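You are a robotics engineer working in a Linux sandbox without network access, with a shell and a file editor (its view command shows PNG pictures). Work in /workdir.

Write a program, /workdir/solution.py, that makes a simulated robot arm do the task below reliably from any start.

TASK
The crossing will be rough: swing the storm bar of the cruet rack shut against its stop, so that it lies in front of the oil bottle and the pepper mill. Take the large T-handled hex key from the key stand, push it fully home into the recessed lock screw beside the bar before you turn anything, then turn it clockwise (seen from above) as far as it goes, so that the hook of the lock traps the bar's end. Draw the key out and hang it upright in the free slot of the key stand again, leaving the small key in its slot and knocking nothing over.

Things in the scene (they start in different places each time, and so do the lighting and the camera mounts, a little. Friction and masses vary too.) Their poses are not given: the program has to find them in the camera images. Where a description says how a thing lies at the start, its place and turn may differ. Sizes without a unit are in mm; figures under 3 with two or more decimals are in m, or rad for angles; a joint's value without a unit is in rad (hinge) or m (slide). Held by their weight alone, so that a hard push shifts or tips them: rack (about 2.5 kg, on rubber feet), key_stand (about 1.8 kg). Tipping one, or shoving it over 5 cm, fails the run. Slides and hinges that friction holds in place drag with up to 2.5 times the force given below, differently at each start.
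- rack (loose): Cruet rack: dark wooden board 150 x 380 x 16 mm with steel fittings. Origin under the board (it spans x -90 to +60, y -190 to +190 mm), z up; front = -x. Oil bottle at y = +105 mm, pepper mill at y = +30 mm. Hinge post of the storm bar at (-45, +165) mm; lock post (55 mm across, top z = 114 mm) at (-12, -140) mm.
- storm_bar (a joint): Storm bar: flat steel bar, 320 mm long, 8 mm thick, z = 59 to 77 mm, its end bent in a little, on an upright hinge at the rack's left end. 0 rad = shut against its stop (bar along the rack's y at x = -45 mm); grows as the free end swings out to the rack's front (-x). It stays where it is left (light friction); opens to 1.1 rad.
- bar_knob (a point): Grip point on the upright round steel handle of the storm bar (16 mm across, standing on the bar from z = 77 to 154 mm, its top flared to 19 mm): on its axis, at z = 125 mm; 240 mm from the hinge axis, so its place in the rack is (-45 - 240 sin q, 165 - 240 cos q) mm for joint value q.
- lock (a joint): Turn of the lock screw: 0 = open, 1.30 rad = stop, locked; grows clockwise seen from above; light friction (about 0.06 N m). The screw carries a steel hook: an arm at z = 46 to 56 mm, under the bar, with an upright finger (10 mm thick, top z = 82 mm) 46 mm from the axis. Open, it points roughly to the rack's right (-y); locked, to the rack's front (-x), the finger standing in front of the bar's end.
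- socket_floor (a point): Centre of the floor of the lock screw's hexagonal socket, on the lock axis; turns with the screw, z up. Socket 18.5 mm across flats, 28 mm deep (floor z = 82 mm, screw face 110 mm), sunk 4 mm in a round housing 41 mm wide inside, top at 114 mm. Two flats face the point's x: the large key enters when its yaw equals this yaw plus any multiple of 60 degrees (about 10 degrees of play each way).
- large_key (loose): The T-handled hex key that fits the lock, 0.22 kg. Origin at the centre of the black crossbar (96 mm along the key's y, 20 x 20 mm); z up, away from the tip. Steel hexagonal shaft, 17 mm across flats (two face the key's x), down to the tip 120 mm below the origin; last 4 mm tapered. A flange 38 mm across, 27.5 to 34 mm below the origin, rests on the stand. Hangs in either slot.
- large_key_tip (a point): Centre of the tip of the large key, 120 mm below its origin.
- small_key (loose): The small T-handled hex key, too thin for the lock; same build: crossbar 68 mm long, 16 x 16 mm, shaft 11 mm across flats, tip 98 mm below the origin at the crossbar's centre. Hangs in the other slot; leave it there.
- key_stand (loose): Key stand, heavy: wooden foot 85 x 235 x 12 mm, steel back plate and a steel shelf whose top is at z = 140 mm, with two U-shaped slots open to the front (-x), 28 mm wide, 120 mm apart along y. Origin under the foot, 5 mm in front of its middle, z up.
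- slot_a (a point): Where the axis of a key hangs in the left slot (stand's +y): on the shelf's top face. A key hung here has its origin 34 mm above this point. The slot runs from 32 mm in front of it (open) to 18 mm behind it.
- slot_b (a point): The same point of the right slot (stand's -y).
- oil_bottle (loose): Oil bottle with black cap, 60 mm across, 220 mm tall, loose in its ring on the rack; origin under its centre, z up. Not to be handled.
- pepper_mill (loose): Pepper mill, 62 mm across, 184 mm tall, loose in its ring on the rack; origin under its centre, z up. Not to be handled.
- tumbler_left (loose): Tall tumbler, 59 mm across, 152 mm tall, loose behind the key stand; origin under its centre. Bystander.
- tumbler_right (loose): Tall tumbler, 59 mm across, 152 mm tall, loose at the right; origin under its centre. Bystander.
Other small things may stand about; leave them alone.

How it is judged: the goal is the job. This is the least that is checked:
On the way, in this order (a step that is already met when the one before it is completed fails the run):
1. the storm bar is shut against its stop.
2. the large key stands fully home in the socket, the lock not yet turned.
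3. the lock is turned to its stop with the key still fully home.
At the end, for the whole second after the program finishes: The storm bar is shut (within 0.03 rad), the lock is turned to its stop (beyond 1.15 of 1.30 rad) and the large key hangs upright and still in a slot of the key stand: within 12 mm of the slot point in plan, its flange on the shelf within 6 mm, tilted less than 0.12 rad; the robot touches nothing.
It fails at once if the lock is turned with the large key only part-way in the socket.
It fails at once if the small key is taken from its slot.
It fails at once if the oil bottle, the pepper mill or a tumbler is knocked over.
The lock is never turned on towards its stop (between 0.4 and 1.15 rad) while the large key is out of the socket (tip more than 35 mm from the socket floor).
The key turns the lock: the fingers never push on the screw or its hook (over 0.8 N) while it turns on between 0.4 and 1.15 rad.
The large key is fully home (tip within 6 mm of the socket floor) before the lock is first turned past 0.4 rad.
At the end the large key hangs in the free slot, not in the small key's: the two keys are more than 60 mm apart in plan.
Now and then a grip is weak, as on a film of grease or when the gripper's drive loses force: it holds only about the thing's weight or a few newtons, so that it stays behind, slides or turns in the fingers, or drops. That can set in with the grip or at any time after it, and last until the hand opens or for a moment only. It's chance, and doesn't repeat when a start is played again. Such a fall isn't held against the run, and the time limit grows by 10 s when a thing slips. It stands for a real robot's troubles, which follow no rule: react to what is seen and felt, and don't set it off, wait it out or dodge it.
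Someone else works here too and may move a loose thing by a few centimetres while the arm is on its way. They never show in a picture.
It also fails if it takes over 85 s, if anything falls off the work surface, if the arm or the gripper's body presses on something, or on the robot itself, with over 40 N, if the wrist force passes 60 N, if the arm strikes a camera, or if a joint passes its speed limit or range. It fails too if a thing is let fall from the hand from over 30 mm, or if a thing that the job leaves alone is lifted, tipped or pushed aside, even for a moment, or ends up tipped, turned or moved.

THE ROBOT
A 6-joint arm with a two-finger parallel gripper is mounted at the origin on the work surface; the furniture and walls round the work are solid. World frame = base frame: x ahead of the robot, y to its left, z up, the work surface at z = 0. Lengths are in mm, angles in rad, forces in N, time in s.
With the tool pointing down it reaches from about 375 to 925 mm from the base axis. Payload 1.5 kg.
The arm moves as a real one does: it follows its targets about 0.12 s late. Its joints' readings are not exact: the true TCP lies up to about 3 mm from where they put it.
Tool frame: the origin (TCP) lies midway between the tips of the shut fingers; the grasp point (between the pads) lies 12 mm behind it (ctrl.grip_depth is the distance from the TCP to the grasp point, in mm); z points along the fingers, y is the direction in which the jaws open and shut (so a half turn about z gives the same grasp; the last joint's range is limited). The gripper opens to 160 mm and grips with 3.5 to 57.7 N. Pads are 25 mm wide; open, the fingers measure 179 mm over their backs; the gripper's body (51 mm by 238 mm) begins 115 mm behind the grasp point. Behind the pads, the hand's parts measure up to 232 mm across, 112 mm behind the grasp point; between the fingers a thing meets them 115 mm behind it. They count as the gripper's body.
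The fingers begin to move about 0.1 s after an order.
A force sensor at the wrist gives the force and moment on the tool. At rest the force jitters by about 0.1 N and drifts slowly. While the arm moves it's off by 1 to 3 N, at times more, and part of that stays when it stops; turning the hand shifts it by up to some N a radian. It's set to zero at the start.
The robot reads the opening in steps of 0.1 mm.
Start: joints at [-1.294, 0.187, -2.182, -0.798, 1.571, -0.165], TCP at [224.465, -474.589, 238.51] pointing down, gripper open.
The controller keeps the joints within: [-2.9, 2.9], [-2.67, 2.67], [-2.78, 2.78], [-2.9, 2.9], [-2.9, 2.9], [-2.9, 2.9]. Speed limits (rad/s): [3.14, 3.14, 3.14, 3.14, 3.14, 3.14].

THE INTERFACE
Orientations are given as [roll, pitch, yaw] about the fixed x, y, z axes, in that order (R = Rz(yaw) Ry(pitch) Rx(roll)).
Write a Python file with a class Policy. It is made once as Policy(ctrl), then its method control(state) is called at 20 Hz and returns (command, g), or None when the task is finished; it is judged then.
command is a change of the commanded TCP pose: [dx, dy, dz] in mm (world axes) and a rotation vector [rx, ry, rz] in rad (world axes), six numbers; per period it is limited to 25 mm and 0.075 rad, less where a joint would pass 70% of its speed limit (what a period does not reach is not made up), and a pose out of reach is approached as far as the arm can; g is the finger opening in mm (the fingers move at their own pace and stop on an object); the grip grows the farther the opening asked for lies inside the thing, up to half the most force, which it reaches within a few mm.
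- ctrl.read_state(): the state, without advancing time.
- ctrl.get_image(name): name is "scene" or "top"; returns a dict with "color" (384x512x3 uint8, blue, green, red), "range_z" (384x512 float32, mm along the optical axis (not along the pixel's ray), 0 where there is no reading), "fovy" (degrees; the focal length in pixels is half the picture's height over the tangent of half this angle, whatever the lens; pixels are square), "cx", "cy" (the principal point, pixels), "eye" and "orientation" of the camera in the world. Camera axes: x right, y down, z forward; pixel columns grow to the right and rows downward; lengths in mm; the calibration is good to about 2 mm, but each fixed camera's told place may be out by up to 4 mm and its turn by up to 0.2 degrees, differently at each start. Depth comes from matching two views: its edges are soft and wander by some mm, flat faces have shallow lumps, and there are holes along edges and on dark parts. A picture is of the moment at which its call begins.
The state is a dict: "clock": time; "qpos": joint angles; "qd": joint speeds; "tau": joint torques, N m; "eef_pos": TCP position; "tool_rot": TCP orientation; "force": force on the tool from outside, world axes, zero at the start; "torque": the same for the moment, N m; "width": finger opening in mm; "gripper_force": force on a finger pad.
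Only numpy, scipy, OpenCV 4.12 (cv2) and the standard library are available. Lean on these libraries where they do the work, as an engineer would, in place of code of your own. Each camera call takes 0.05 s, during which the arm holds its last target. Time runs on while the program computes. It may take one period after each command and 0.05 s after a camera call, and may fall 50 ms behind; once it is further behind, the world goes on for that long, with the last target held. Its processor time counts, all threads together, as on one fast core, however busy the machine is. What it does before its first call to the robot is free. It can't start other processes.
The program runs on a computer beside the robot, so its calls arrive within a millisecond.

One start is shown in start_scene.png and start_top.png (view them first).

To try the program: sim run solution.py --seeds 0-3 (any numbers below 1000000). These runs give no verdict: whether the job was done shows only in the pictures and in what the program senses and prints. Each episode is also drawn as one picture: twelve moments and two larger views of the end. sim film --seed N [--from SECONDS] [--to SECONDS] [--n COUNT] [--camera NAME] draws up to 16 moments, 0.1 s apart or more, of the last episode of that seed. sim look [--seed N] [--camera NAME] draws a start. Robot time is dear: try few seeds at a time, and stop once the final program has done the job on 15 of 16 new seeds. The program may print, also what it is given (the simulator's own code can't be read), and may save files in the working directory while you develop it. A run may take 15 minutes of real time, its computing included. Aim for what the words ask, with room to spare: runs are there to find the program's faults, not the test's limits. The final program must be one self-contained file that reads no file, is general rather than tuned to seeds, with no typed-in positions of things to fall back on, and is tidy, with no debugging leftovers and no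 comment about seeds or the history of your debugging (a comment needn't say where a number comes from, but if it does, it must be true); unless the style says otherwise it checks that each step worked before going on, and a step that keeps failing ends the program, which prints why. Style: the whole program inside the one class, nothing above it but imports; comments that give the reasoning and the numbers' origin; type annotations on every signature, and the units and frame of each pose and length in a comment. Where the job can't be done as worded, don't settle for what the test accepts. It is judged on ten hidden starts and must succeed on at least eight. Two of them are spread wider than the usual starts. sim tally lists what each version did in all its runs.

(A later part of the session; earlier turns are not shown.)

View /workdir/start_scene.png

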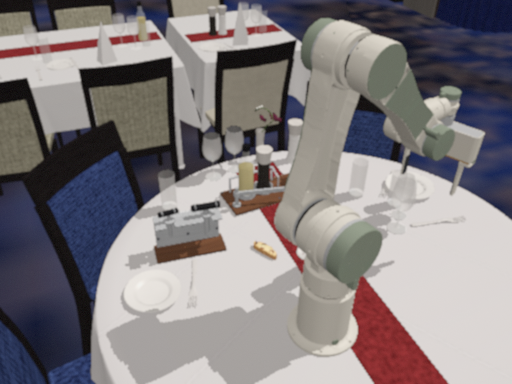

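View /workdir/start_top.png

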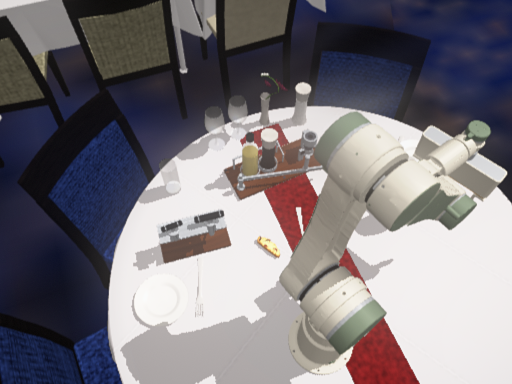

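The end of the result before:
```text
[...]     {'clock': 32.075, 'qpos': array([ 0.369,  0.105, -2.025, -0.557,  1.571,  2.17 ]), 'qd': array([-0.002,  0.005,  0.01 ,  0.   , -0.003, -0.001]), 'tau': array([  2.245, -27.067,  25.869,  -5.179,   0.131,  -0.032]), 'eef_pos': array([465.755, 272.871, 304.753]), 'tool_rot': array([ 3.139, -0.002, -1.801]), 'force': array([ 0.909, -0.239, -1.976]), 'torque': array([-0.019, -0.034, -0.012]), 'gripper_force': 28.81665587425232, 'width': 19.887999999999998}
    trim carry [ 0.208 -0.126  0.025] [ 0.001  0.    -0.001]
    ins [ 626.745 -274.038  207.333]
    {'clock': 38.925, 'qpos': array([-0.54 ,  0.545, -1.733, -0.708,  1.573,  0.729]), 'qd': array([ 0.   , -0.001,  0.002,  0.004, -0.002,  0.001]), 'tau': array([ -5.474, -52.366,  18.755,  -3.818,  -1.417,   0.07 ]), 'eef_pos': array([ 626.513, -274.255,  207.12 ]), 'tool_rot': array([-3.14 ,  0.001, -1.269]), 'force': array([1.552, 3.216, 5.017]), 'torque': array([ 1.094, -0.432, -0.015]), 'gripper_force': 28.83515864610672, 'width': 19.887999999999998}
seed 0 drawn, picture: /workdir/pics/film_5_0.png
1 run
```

```bash
cd /workdir; cat > show.py <<'E'
import pickle,sys,cv2,numpy as np
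np.set_printoptions(suppress=True,precision=2,linewidth=200)
log,shots=pickle.load(open(sys.argv[1],'rb'))
for t,s,a,o in log:
    if t in sys.argv[2:]: print(t,'%.2f'%s['clock'],s['eef_pos'],a[:3]-s['eef_pos'],'F',s['force'],'T',s['torque'],'w %.1f %.1f g %.1f'%(o,s['width'],s['gripper_force']))
T=[]
for t,top,sc in shots:
    for im in(top[0],sc[0]):
        x=cv2.resize(im['color'][70:270,140:380],None,fx=2,fy=2,interpolation=cv2.INTER_CUBIC); cv2.putText(x,t,(5,20),0,.7,(0,255,0),2); T.append(x)
while len(T)%4: T.append(T[0]*0)
cv2.imwrite('o.png',np.vstack([np.hstack(T[i:i+4]) for i in range(0,len(T),4)]))
E
python3 show.py data/exp4.pkl py py2 px pz grip insert | awk '{c[$1]++; L[NR]=$0; T[NR]=$1} END{for(i=1;i<=NR;i++){k[T[i]]++; if(T[i]=="py2"){if(k[T[i]]<22)print L[i]} else if(k[T[i]]>c[T[i]]-22)print L[i]}}'
```

View /workdir/o.png

```text
py 9.32 [ 630.36 -271.7    99.17] [ 0.57 -0.64  0.83] F [-1.09 -0.04  0.08] T [0.01 0.04 0.02] w 61.9 64.4 g 0.0
py 9.38 [ 630.37 -271.7    99.18] [ 0.56 -0.64  0.82] F [-0.92 -0.04  0.14] T [0.01 0.04 0.01] w 61.2 63.7 g 0.0
py 9.43 [ 630.37 -271.7    99.18] [ 0.56 -0.64  0.82] F [-1.06 -0.08  0.11] T [-0.01  0.05 -0.  ] w 60.5 62.9 g 0.0
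py 9.47 [ 630.42 -271.56   99.15] [ 0.51 -0.79  0.85] F [-0.85  0.17  0.12] T [0.1  0.04 0.  ] w 59.8 62.3 g 0.2
py 9.53 [ 630.52 -271.26   99.11] [ 0.41 -1.09  0.89] F [-0.87  0.73  0.08] T [0.21 0.05 0.04] w 59.1 61.6 g 0.4
py 9.57 [ 630.63 -270.97   99.08] [ 0.31 -1.38  0.92] F [-1.17  1.26  0.23] T [0.36 0.05 0.  ] w 60.9 60.9 g 0.7
py 9.62 [ 630.71 -270.67   99.03] [ 0.22 -1.68  0.97] F [-1.05  1.87  0.87] T [0.5  0.08 0.01] w 60.9 60.2 g 1.0
py 9.68 [ 630.8  -270.36   99.  ] [ 0.13 -1.99  1.  ] F [-1.48  1.95  1.02] T [0.63 0.1  0.01] w 60.9 59.6 g 1.2
py 9.72 [ 630.69 -270.74   99.06] [ 0.24 -1.6   0.94] F [-1.39  0.98  0.21] T [0.35 0.09 0.01] w 60.9 60.5 g 0.7
py 9.78 [ 630.61 -270.9    99.04] [ 0.17 -2.17  0.96] F [-1.39  0.82  0.67] T [ 0.35  0.07 -0.01] w 60.9 60.8 g 0.8
py 9.82 [ 630.62 -270.92   99.07] [-0.12 -3.6   0.93] F [-1.09  0.47  0.28] T [0.24 0.07 0.  ] w 60.9 60.9 g 0.4
py 9.88 [ 630.62 -270.94   99.06] [-0.27 -4.3   0.94] F [-1.27  0.72  0.48] T [0.26 0.07 0.02] w 60.9 60.9 g 0.5
py 9.93 [ 630.63 -270.99   98.99] [-0.28 -4.25  1.01] F [-0.96  1.26  1.38] T [0.42 0.04 0.02] w 60.9 60.9 g 0.8
py 9.97 [ 630.66 -271.08   98.91] [-0.31 -4.16  1.09] F [-1.46  2.69  2.44] T [ 0.82  0.05 -0.01] w 60.9 60.9 g 1.5
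py 10.03 [ 630.72 -271.18   98.83] [-0.37 -4.06  1.17] F [-1.46  4.64  2.79] T [1.31 0.07 0.02] w 60.9 60.9 g 2.5
py 10.07 [ 630.76 -271.23   98.82] [-0.41 -4.01  1.18] F [-1.6   5.5   3.51] T [1.52 0.09 0.03] w 60.9 61.0 g 2.9
py 10.12 [ 630.78 -271.25   98.81] [-0.43 -3.99  1.19] F [-1.43  6.12  3.38] T [1.61 0.09 0.02] w 62.0 61.0 g 3.0
py 10.18 [ 630.78 -271.26   98.8 ] [-0.43 -3.98  1.2 ] F [-1.32  6.02  3.63] T [1.65 0.08 0.03] w 62.0 61.0 g 3.1
py 10.22 [ 630.78 -271.25   98.81] [-0.43 -3.99  1.19] F [-1.49  6.14  3.62] T [1.64 0.07 0.01] w 62.0 61.0 g 3.1
py 10.28 [ 630.68 -271.57   98.85] [-0.33 -3.67  1.15] F [-1.27  5.07  3.22] T [1.44 0.07 0.02] w 62.0 61.7 g 2.7
py 10.32 [ 630.63 -271.69   98.84] [-0.28 -3.55  1.16] F [-1.25  5.24  3.44] T [1.42 0.05 0.01] w 62.0 61.9 g 2.7
py 10.38 [ 630.61 -271.72   98.85] [-0.26 -3.52  1.15] F [-1.06  5.06  3.26] T [1.38 0.02 0.  ] w 62.0 62.0 g 2.6
py2 10.43 [ 630.61 -271.74   98.85] [-0.26 -3.5   1.15] F [-0.98  5.05  3.25] T [1.4  0.02 0.  ] w 62.0 62.0 g 2.6
py2 10.47 [ 630.61 -271.74   98.85] [-0.26 -3.5   1.15] F [-1.12  5.    3.27] T [1.4  0.03 0.01] w 62.0 62.0 g 2.6
py2 10.53 [ 630.61 -271.74   98.85] [-0.26 -3.5   1.15] F [-1.14  5.06  3.09] T [1.37 0.04 0.02] w 62.0 62.0 g 2.6
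py2 10.57 [ 630.6  -271.74   98.85] [-0.25 -3.5   1.15] F [-1.27  5.08  3.22] T [1.38 0.04 0.01] w 61.3 62.0 g 2.6
py2 10.62 [ 630.61 -271.74   98.85] [-0.26 -3.5   1.15] F [-1.24  5.15  3.27] T [1.38 0.04 0.01] w 62.0 62.0 g 2.6
py2 10.68 [ 630.61 -271.74   98.85] [-0.26 -3.5   1.15] F [-1.19  5.17  3.22] T [1.39 0.04 0.02] w 62.0 62.0 g 2.6
py2 10.72 [ 630.67 -271.54   98.82] [-0.32 -3.7   1.18] F [-1.27  5.57  3.5 ] T [1.56 0.04 0.01] w 62.0 61.6 g 2.9
py2 10.78 [ 630.64 -271.68   98.86] [-0.29 -3.56  1.14] F [-1.18  5.27  3.14] T [1.38 0.05 0.03] w 62.0 61.9 g 2.6
py2 10.82 [ 630.61 -271.74   98.84] [-0.26 -3.5   1.16] F [-1.26  5.17  3.38] T [1.45 0.04 0.03] w 68.0 62.0 g 2.7
py2 10.88 [ 630.6  -271.75   98.85] [-0.25 -3.49  1.15] F [-1.16  5.17  3.26] T [1.36 0.03 0.02] w 68.0 62.0 g 2.6
py2 10.93 [ 630.6  -271.75   98.85] [-0.25 -3.49  1.15] F [-1.23  5.17  3.1 ] T [1.36 0.02 0.01] w 68.0 62.0 g 2.6
py2 10.97 [ 630.08 -273.22   99.  ] [ 0.27 -2.02  1.  ] F [-0.52  1.56  1.68] T [ 0.53 -0.05 -0.01] w 68.0 65.4 g 1.0
py2 11.03 [ 629.82 -274.05   99.05] [ 0.53 -1.19  2.44] F [-0.61  1.43  1.23] T [ 0.49 -0.12 -0.01] w 68.0 67.1 g 1.0
py2 11.07 [ 629.79 -274.34   99.05] [ 0.56 -0.9   6.6 ] F [-0.74  1.53  0.99] T [ 0.45 -0.09 -0.01] w 68.0 67.7 g 0.9
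py2 11.12 [ 629.7  -274.42   99.06] [ 0.65 -0.82 12.6 ] F [-0.19  1.16  0.96] T [ 0.39 -0.18 -0.02] w 68.0 67.9 g 0.8
py2 11.18 [ 628.87 -274.26   99.21] [ 1.48 -0.98 19.13] F [ 0.33  0.74 -1.67] T [ 0.22 -0.36 -0.03] w 68.0 68.0 g 0.7
py2 11.22 [ 627.11 -273.88  100.85] [ 3.24 -1.36 23.5 ] F [-0.95  0.88 -2.96] T [ 0.19 -0.08 -0.01] w 68.0 68.0 g 0.5
py2 11.28 [ 626.58 -273.81  105.71] [ 3.77 -1.43 22.8 ] F [-2.17  0.82 -2.73] T [0.21 0.06 0.01] w 68.0 68.0 g 0.4
py2 11.32 [ 627.6  -274.48  113.44] [ 2.75 -0.76 16.56] F [-2.38  0.2  -1.32] T [0.07 0.08 0.02] w 68.0 68.0 g 0.0
py2 11.38 [ 629.73 -275.84  122.32] [0.66 0.59 7.68] F [-0.84 -0.33  0.91] T [0.06 0.01 0.01] w 130.0 68.0 g 0.0
py2 11.43 [ 631.56 -277.01  129.49] [-1.04  1.74  0.51] F [-0.66 -1.11  1.25] T [-0.01  0.    0.01] w 130.0 68.0 g 0.0
px 19.52 [ 603.2  -268.82  130.  ] [-0.61 -0.84  0.  ] F [-0.83 -0.29  0.  ] T [0.   0.02 0.  ] w 0.0 0.5 g 0.0
px 19.57 [ 603.22 -268.98  130.1 ] [-0.62 -0.69 -0.1 ] F [-0.73  0.09  0.1 ] T [0.01 0.02 0.02] w 0.0 0.5 g 0.0
px 19.62 [ 603.2  -269.09  130.16] [-0.61 -0.58 -0.16] F [-0.77  0.2   0.06] T [0.01 0.04 0.01] w 0.0 0.5 g 0.0
px 19.68 [ 603.16 -269.17  130.18] [-0.57 -0.5  -0.18] F [-0.95  0.02  0.06] T [0.01 0.04 0.01] w 0.0 0.5 g 0.0
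px 19.73 [ 603.12 -269.22  130.2 ] [-0.53 -0.44 -0.2 ] F [-0.95  0.08  0.24] T [0.03 0.03 0.01] w 0.0 0.5 g 0.0
px 19.77 [ 603.1  -269.26  130.21] [-0.5  -0.4  -0.21] F [-1.05  0.04  0.19] T [0.   0.04 0.  ] w 0.0 0.5 g 0.0
px 19.82 [ 603.08 -269.29  130.23] [-0.49 -0.38 -0.23] F [-1.04  0.04  0.14] T [0.01 0.03 0.01] w 0.0 0.5 g 0.0
px 19.88 [ 603.08 -269.32  130.25] [-0.48 -0.35 -0.25] F [-1.07 -0.04  0.16] T [ 0.01  0.04 -0.01] w 0.0 0.5 g 0.0
px 19.93 [ 603.07 -269.34  130.27] [-0.48 -0.33 -0.27] F [-0.88  0.02  0.21] T [0.03 0.04 0.01] w 0.0 0.5 g 0.0
px 19.98 [ 603.07 -269.35  130.28] [-0.47 -0.31 -0.28] F [-0.96 -0.07  0.13] T [-0.    0.04 -0.  ] w 0.0 0.5 g 0.0
px 20.02 [ 603.07 -269.36  130.29] [-0.47 -0.31 -0.29] F [-1.02  0.14  0.26] T [0.01 0.04 0.02] w 0.0 0.5 g 0.0
px 20.07 [ 603.06 -269.36  130.29] [-0.46 -0.3  -0.29] F [-0.91  0.12  0.22] T [0.01 0.04 0.01] w 0.0 0.5 g 0.0
px 20.12 [ 603.06 -269.36  130.29] [-0.47 -0.3  -0.29] F [-1.06  0.11  0.21] T [0.01 0.04 0.01] w 0.0 0.5 g 0.0
px 20.18 [ 603.06 -269.37  130.3 ] [-0.47 -0.3  -0.3 ] F [-0.69  0.1   0.33] T [0.01 0.06 0.02] w 0.0 0.5 g 0.0
px 20.23 [ 603.06 -269.37  130.3 ] [-0.47 -0.3  -0.3 ] F [-0.99  0.15  0.15] T [0.   0.05 0.01] w 0.0 0.5 g 0.0
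px 20.27 [ 603.06 -269.37  130.3 ] [-0.47 -0.3  -0.3 ] F [-0.97 -0.    0.17] T [0.01 0.03 0.  ] w 0.0 0.5 g 0.0
px 20.32 [ 603.06 -269.37  130.3 ] [-0.47 -0.3  -0.3 ] F [-0.86  0.17  0.19] T [0.02 0.04 0.01] w 0.0 0.5 g 0.0
px 20.38 [ 603.06 -269.37  130.31] [-0.47 -0.29 -0.31] F [-0.95  0.02  0.17] T [ 0.02  0.04 -0.  ] w 0.0 0.5 g 0.0
px 20.43 [ 603.06 -269.37  130.3 ] [-0.47 -0.3  -0.3 ] F [-0.95 -0.05 -0.04] T [0.02 0.04 0.01] w 0.0 0.5 g 0.0
px 20.48 [ 603.06 -269.37  130.3 ] [-0.46 -0.3  -0.3 ] F [-0.85  0.11  0.22] T [0.01 0.05 0.02] w 0.0 0.5 g 0.0
px 20.52 [ 603.06 -269.37  130.31] [-0.47 -0.3  -0.31] F [-0.83  0.12  0.24] T [ 0.01  0.03 -0.  ] w 0.0 0.5 g 0.0
px 20.57 [ 603.06 -269.37  130.31] [-0.47 -0.3  -0.31] F [-0.79  0.06  0.15] T [0.01 0.02 0.01] w 0.0 0.5 g 0.0
pz 22.43 [ 603.08 -269.38  117.98] [-0.48 -0.29 -1.58] F [-0.91  0.15  0.18] T [ 0.03  0.05 -0.  ] w 0.0 0.5 g 0.0
pz 22.48 [ 603.08 -269.38  117.58] [-0.48 -0.29 -1.58] F [-0.92 -0.01  0.06] T [-0.    0.05  0.03] w 0.0 0.5 g 0.0
pz 22.52 [ 603.07 -269.38  117.18] [-0.48 -0.29 -1.58] F [-1.09  0.05  0.  ] T [0.01 0.04 0.01] w 0.0 0.5 g 0.0
pz 22.57 [ 603.08 -269.38  116.78] [-0.48 -0.29 -1.58] F [-1.25  0.03  0.16] T [ 0.01  0.03 -0.  ] w 0.0 0.5 g 0.0
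pz 22.62 [ 603.08 -269.38  116.37] [-0.48 -0.29 -1.57] F [-1.23 -0.27 -0.01] T [0.01 0.04 0.  ] w 0.0 0.5 g 0.0
pz 22.68 [ 603.08 -269.38  115.98] [-0.48 -0.29 -1.58] F [-1.19 -0.48 -0.12] T [-0.01  0.04  0.01] w 0.0 0.5 g 0.0
pz 22.73 [ 603.08 -269.38  115.58] [-0.48 -0.29 -1.58] F [-1.2  -0.31 -0.2 ] T [-0.    0.04  0.02] w 0.0 0.5 g 0.0
pz 22.77 [ 603.08 -269.38  115.18] [-0.48 -0.29 -1.58] F [-1.09 -0.2  -0.16] T [0.01 0.05 0.02] w 0.0 0.5 g 0.0
pz 22.82 [ 603.08 -269.38  114.78] [-0.48 -0.29 -1.58] F [-1.02  0.48 -0.14] T [0.   0.05 0.01] w 0.0 0.5 g 0.0
pz 22.88 [ 603.08 -269.38  114.38] [-0.48 -0.29 -1.58] F [-1.19  0.37  0.11] T [0.01 0.04 0.01] w 0.0 0.5 g 0.0
pz 22.93 [ 603.08 -269.38  113.98] [-0.48 -0.29 -1.58] F [-1.12  0.14  0.28] T [ 0.02  0.04 -0.01] w 0.0 0.5 g 0.0
pz 22.98 [ 603.08 -269.38  113.57] [-0.48 -0.29 -1.57] F [-1.15 -0.03  0.12] T [-0.01  0.04  0.01] w 0.0 0.5 g 0.0
pz 23.02 [ 603.08 -269.38  113.18] [-0.48 -0.29 -1.58] F [-1.28 -0.18  0.21] T [-0.    0.04  0.02] w 0.0 0.5 g 0.0
pz 23.07 [ 603.28 -269.46  113.12] [-0.69 -0.2   0.  ] F [-2.85  0.59  3.36] T [0.29 0.49 0.  ] w 0.0 0.5 g 1.4
pz 23.12 [ 603.45 -269.53  113.07] [-0.86 -0.14  0.05] F [-4.83  1.81  7.15] T [0.53 0.92 0.01] w 0.0 0.5 g 3.4
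pz 23.18 [ 603.47 -269.53  113.08] [-0.88 -0.13  0.04] F [-4.57  1.81  6.11] T [ 0.51  0.87 -0.01] w 0.0 0.5 g 3.0
pz 23.23 [ 603.42 -269.51  113.1 ] [-0.82 -0.16  0.02] F [-4.17  1.75  4.91] T [0.44 0.75 0.  ] w 0.0 0.5 g 2.4
pz 23.27 [ 603.34 -269.48  113.12] [-0.74 -0.19  0.01] F [-3.41  1.25  3.65] T [0.32 0.6  0.02] w 0.0 0.5 g 1.9
pz 23.32 [ 603.29 -269.46  113.11] [-0.69 -0.2   0.01] F [-3.04  0.94  3.5 ] T [0.28 0.46 0.01] w 0.0 0.5 g 1.7
pz 23.38 [ 603.24 -269.45  113.11] [-0.64 -0.22  0.01] F [-2.63  0.8   3.16] T [ 0.21  0.39 -0.  ] w 0.0 0.5 g 1.6
pz 23.43 [ 603.2  -269.43  113.12] [-0.6  -0.24  0.01] F [-2.12  0.47  2.91] T [ 0.17  0.29 -0.  ] w 0.0 0.5 g 1.4
pz 23.48 [ 603.15 -269.41  113.12] [-0.56 -0.25  0.01] F [-1.91  0.15  2.43] T [ 0.13  0.22 -0.  ] w 0.0 0.5 g 1.2
grip 29.43 [467.01 273.42 155.79] [ 0.28 -0.21  0.21] F [ 0.74 -0.07  0.32] T [ 0.01 -0.04  0.01] w 5.0 60.0 g 0.0
grip 29.48 [466.96 273.36 155.69] [ 0.32 -0.14  0.31] F [ 0.93 -0.2  -0.18] T [-0.   -0.03  0.  ] w 5.0 60.0 g 0.0
grip 29.52 [466.84 273.33 155.6 ] [ 0.45 -0.12  0.4 ] F [ 0.59 -0.16 -0.35] T [-0.01  0.   -0.  ] w 5.0 60.0 g 0.0
grip 29.57 [466.88 273.36 155.67] [ 0.41 -0.15  0.33] F [ 0.52 -0.2  -0.05] T [ 0.01 -0.03 -0.01] w 5.0 55.6 g 0.0
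grip 29.62 [466.85 273.32 155.62] [ 0.44 -0.11  0.38] F [ 0.69 -0.06 -0.28] T [ 0.   -0.02 -0.  ] w 5.0 47.5 g 0.0
grip 29.68 [466.77 273.3  155.56] [ 0.52 -0.09  0.44] F [ 0.58 -0.24 -0.27] T [ 0.   -0.04  0.  ] w 5.0 38.0 g 0.0
grip 29.73 [466.76 273.3  155.57] [ 0.53 -0.09  0.43] F [ 0.76 -0.12 -0.04] T [-0.   -0.01  0.  ] w 5.0 28.1 g 0.0
grip 29.77 [466.84 273.21 155.6 ] [0.44 0.   0.4 ] F [ 0.64 -0.31  0.28] T [-0.08 -0.01  0.01] w 5.0 19.9 g 28.8
grip 29.82 [466.8  273.24 155.59] [ 0.48 -0.03  0.41] F [ 0.71 -0.15  0.51] T [-0.03 -0.04  0.01] w 5.0 19.9 g 28.8
grip 29.88 [466.81 273.24 155.59] [ 0.48 -0.03  0.41] F [ 0.73 -0.01  0.18] T [-0.03 -0.04  0.03] w 5.0 19.9 g 28.8
grip 29.93 [466.82 273.24 155.59] [ 0.47 -0.03  0.41] F [ 0.7  -0.21  0.14] T [-0.02 -0.03 -0.  ] w 5.0 19.9 g 28.8
grip 29.98 [466.81 273.24 155.59] [ 0.48 -0.03  0.41] F [ 0.69 -0.02  0.2 ] T [-0.03 -0.04  0.01] w 5.0 19.9 g 28.8
grip 30.02 [466.81 273.24 155.59] [ 0.47 -0.03  0.41] F [ 0.66 -0.03  0.39] T [-0.02 -0.04  0.  ] w 5.0 19.9 g 28.8
grip 30.07 [466.8  273.24 155.59] [ 0.49 -0.02  0.41] F [ 0.98 -0.14  0.25] T [-0.  -0.1  0. ] w 5.0 19.9 g 28.8
grip 30.12 [466.8  273.24 155.59] [ 0.49 -0.02  0.41] F [0.93 0.04 0.29] T [ 0.01 -0.09  0.  ] w 5.0 19.9 g 28.8
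grip 30.18 [466.8  273.24 155.59] [ 0.49 -0.02  0.41] F [ 1.06 -0.06  0.21] T [ 0.   -0.12 -0.02] w 5.0 19.9 g 28.8
grip 30.23 [466.8  273.24 155.59] [ 0.49 -0.02  0.41] F [ 1.02 -0.12  0.3 ] T [ 0.   -0.11  0.01] w 5.0 19.9 g 28.8
grip 30.27 [466.8  273.23 155.59] [ 0.49 -0.02  0.41] F [ 1.05 -0.1   0.45] T [ 0.01 -0.1  -0.02] w 5.0 19.9 g 28.8
grip 30.32 [466.8  273.23 155.59] [ 0.49 -0.02  0.41] F [ 0.98 -0.13  0.12] T [-0.   -0.12  0.  ] w 5.0 19.9 g 28.8
grip 30.38 [466.79 273.24 155.59] [ 0.49 -0.02  0.41] F [ 1.13 -0.03  0.3 ] T [ 0.01 -0.12 -0.  ] w 5.0 19.9 g 28.8
insert 37.83 [ 625.88 -274.49  210.93] [ 0.25  0.1  -0.93] F [ 0.32  0.39 -1.75] T [ 0.08 -0.08  0.  ] w 5.0 19.9 g 28.8
insert 37.88 [ 625.95 -274.41  210.55] [ 0.18  0.02 -0.95] F [ 0.4   0.25 -1.48] T [ 0.07 -0.09 -0.  ] w 5.0 19.9 g 28.8
insert 37.92 [ 625.97 -274.32  210.12] [ 0.15 -0.08 -0.92] F [ 0.53  0.28 -1.52] T [ 0.15 -0.14  0.  ] w 5.0 19.9 g 28.8
insert 37.98 [ 626.04 -274.28  209.76] [ 0.09 -0.11 -0.96] F [ 0.68  0.52 -1.42] T [ 0.18 -0.18 -0.01] w 5.0 19.9 g 28.8
insert 38.02 [ 626.12 -274.22  209.41] [ 0.   -0.17 -1.01] F [ 0.36  0.94 -1.11] T [ 0.22 -0.21 -0.  ] w 5.0 19.9 g 28.8
insert 38.08 [ 626.2  -274.16  209.06] [-0.07 -0.23 -1.06] F [ 0.62  1.09 -1.01] T [ 0.25 -0.24  0.01] w 5.0 19.9 g 28.8
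insert 38.12 [ 626.26 -274.08  208.69] [-0.14 -0.31 -1.09] F [ 0.79  0.6  -0.74] T [ 0.31 -0.28 -0.  ] w 5.0 19.9 g 28.8
insert 38.17 [ 626.32 -273.98  208.31] [-0.2  -0.41 -1.11] F [ 0.95  0.87 -0.66] T [ 0.37 -0.32 -0.01] w 5.0 19.9 g 28.8
insert 38.23 [ 626.38 -273.88  207.91] [-0.25 -0.51 -1.11] F [ 0.96  1.11 -0.36] T [ 0.45 -0.33 -0.01] w 5.0 19.9 g 28.8
insert 38.27 [ 626.43 -273.81  207.53] [-0.3  -0.59 -1.13] F [ 1.41  1.62 -0.44] T [ 0.57 -0.36  0.  ] w 5.0 19.9 g 28.8
insert 38.33 [ 626.6  -273.92  207.41] [-0.47 -0.47 -1.41] F [1.27 2.19 1.61] T [ 0.7  -0.2   0.01] w 5.0 19.9 g 28.8
insert 38.38 [ 626.74 -274.04  207.33] [-0.62 -0.35  0.  ] F [0.73 2.19 2.77] T [ 0.84 -0.11  0.01] w 5.0 19.9 g 28.8
insert 38.42 [ 626.86 -274.13  207.18] [-0.74 -0.26  0.15] F [0.44 2.8  4.63] T [ 0.92  0.01 -0.01] w 5.0 19.9 g 28.8
insert 38.48 [ 626.87 -274.17  207.15] [-0.75 -0.23  0.19] F [0.58 2.77 4.34] T [ 0.96 -0.03 -0.01] w 5.0 19.9 g 28.8
insert 38.52 [ 626.83 -274.18  207.16] [-0.7  -0.21  0.17] F [0.6  3.03 4.31] T [ 1.01 -0.06 -0.01] w 5.0 19.9 g 28.8
insert 38.58 [ 626.78 -274.21  207.15] [-0.66 -0.18  0.19] F [0.89 2.99 4.69] T [ 1.02 -0.16 -0.  ] w 5.0 19.9 g 28.8
insert 38.62 [ 626.69 -274.23  207.14] [-0.57 -0.16  0.2 ] F [0.86 2.85 4.56] T [ 1.05 -0.23 -0.  ] w 5.0 19.9 g 28.8
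insert 38.67 [ 626.65 -274.23  207.12] [-0.53 -0.16  0.21] F [1.12 3.26 4.92] T [ 1.05 -0.28 -0.02] w 5.0 19.9 g 28.8
insert 38.73 [ 626.6  -274.25  207.11] [-0.47 -0.14  0.22] F [1.35 3.31 5.12] T [ 1.07 -0.35 -0.01] w 5.0 19.9 g 28.8
insert 38.77 [ 626.57 -274.25  207.11] [-0.44 -0.14  0.23] F [1.36 3.17 5.25] T [ 1.08 -0.39 -0.03] w 5.0 19.9 g 28.8
insert 38.83 [ 626.55 -274.25  207.11] [-0.42 -0.14  0.22] F [1.49 3.27 4.89] T [ 1.07 -0.39 -0.01] w 5.0 19.9 g 28.8
insert 38.88 [ 626.54 -274.25  207.12] [-0.41 -0.14  0.21] F [1.5  3.23 4.88] T [ 1.06 -0.4  -0.02] w 5.0 19.9 g 28.8
```

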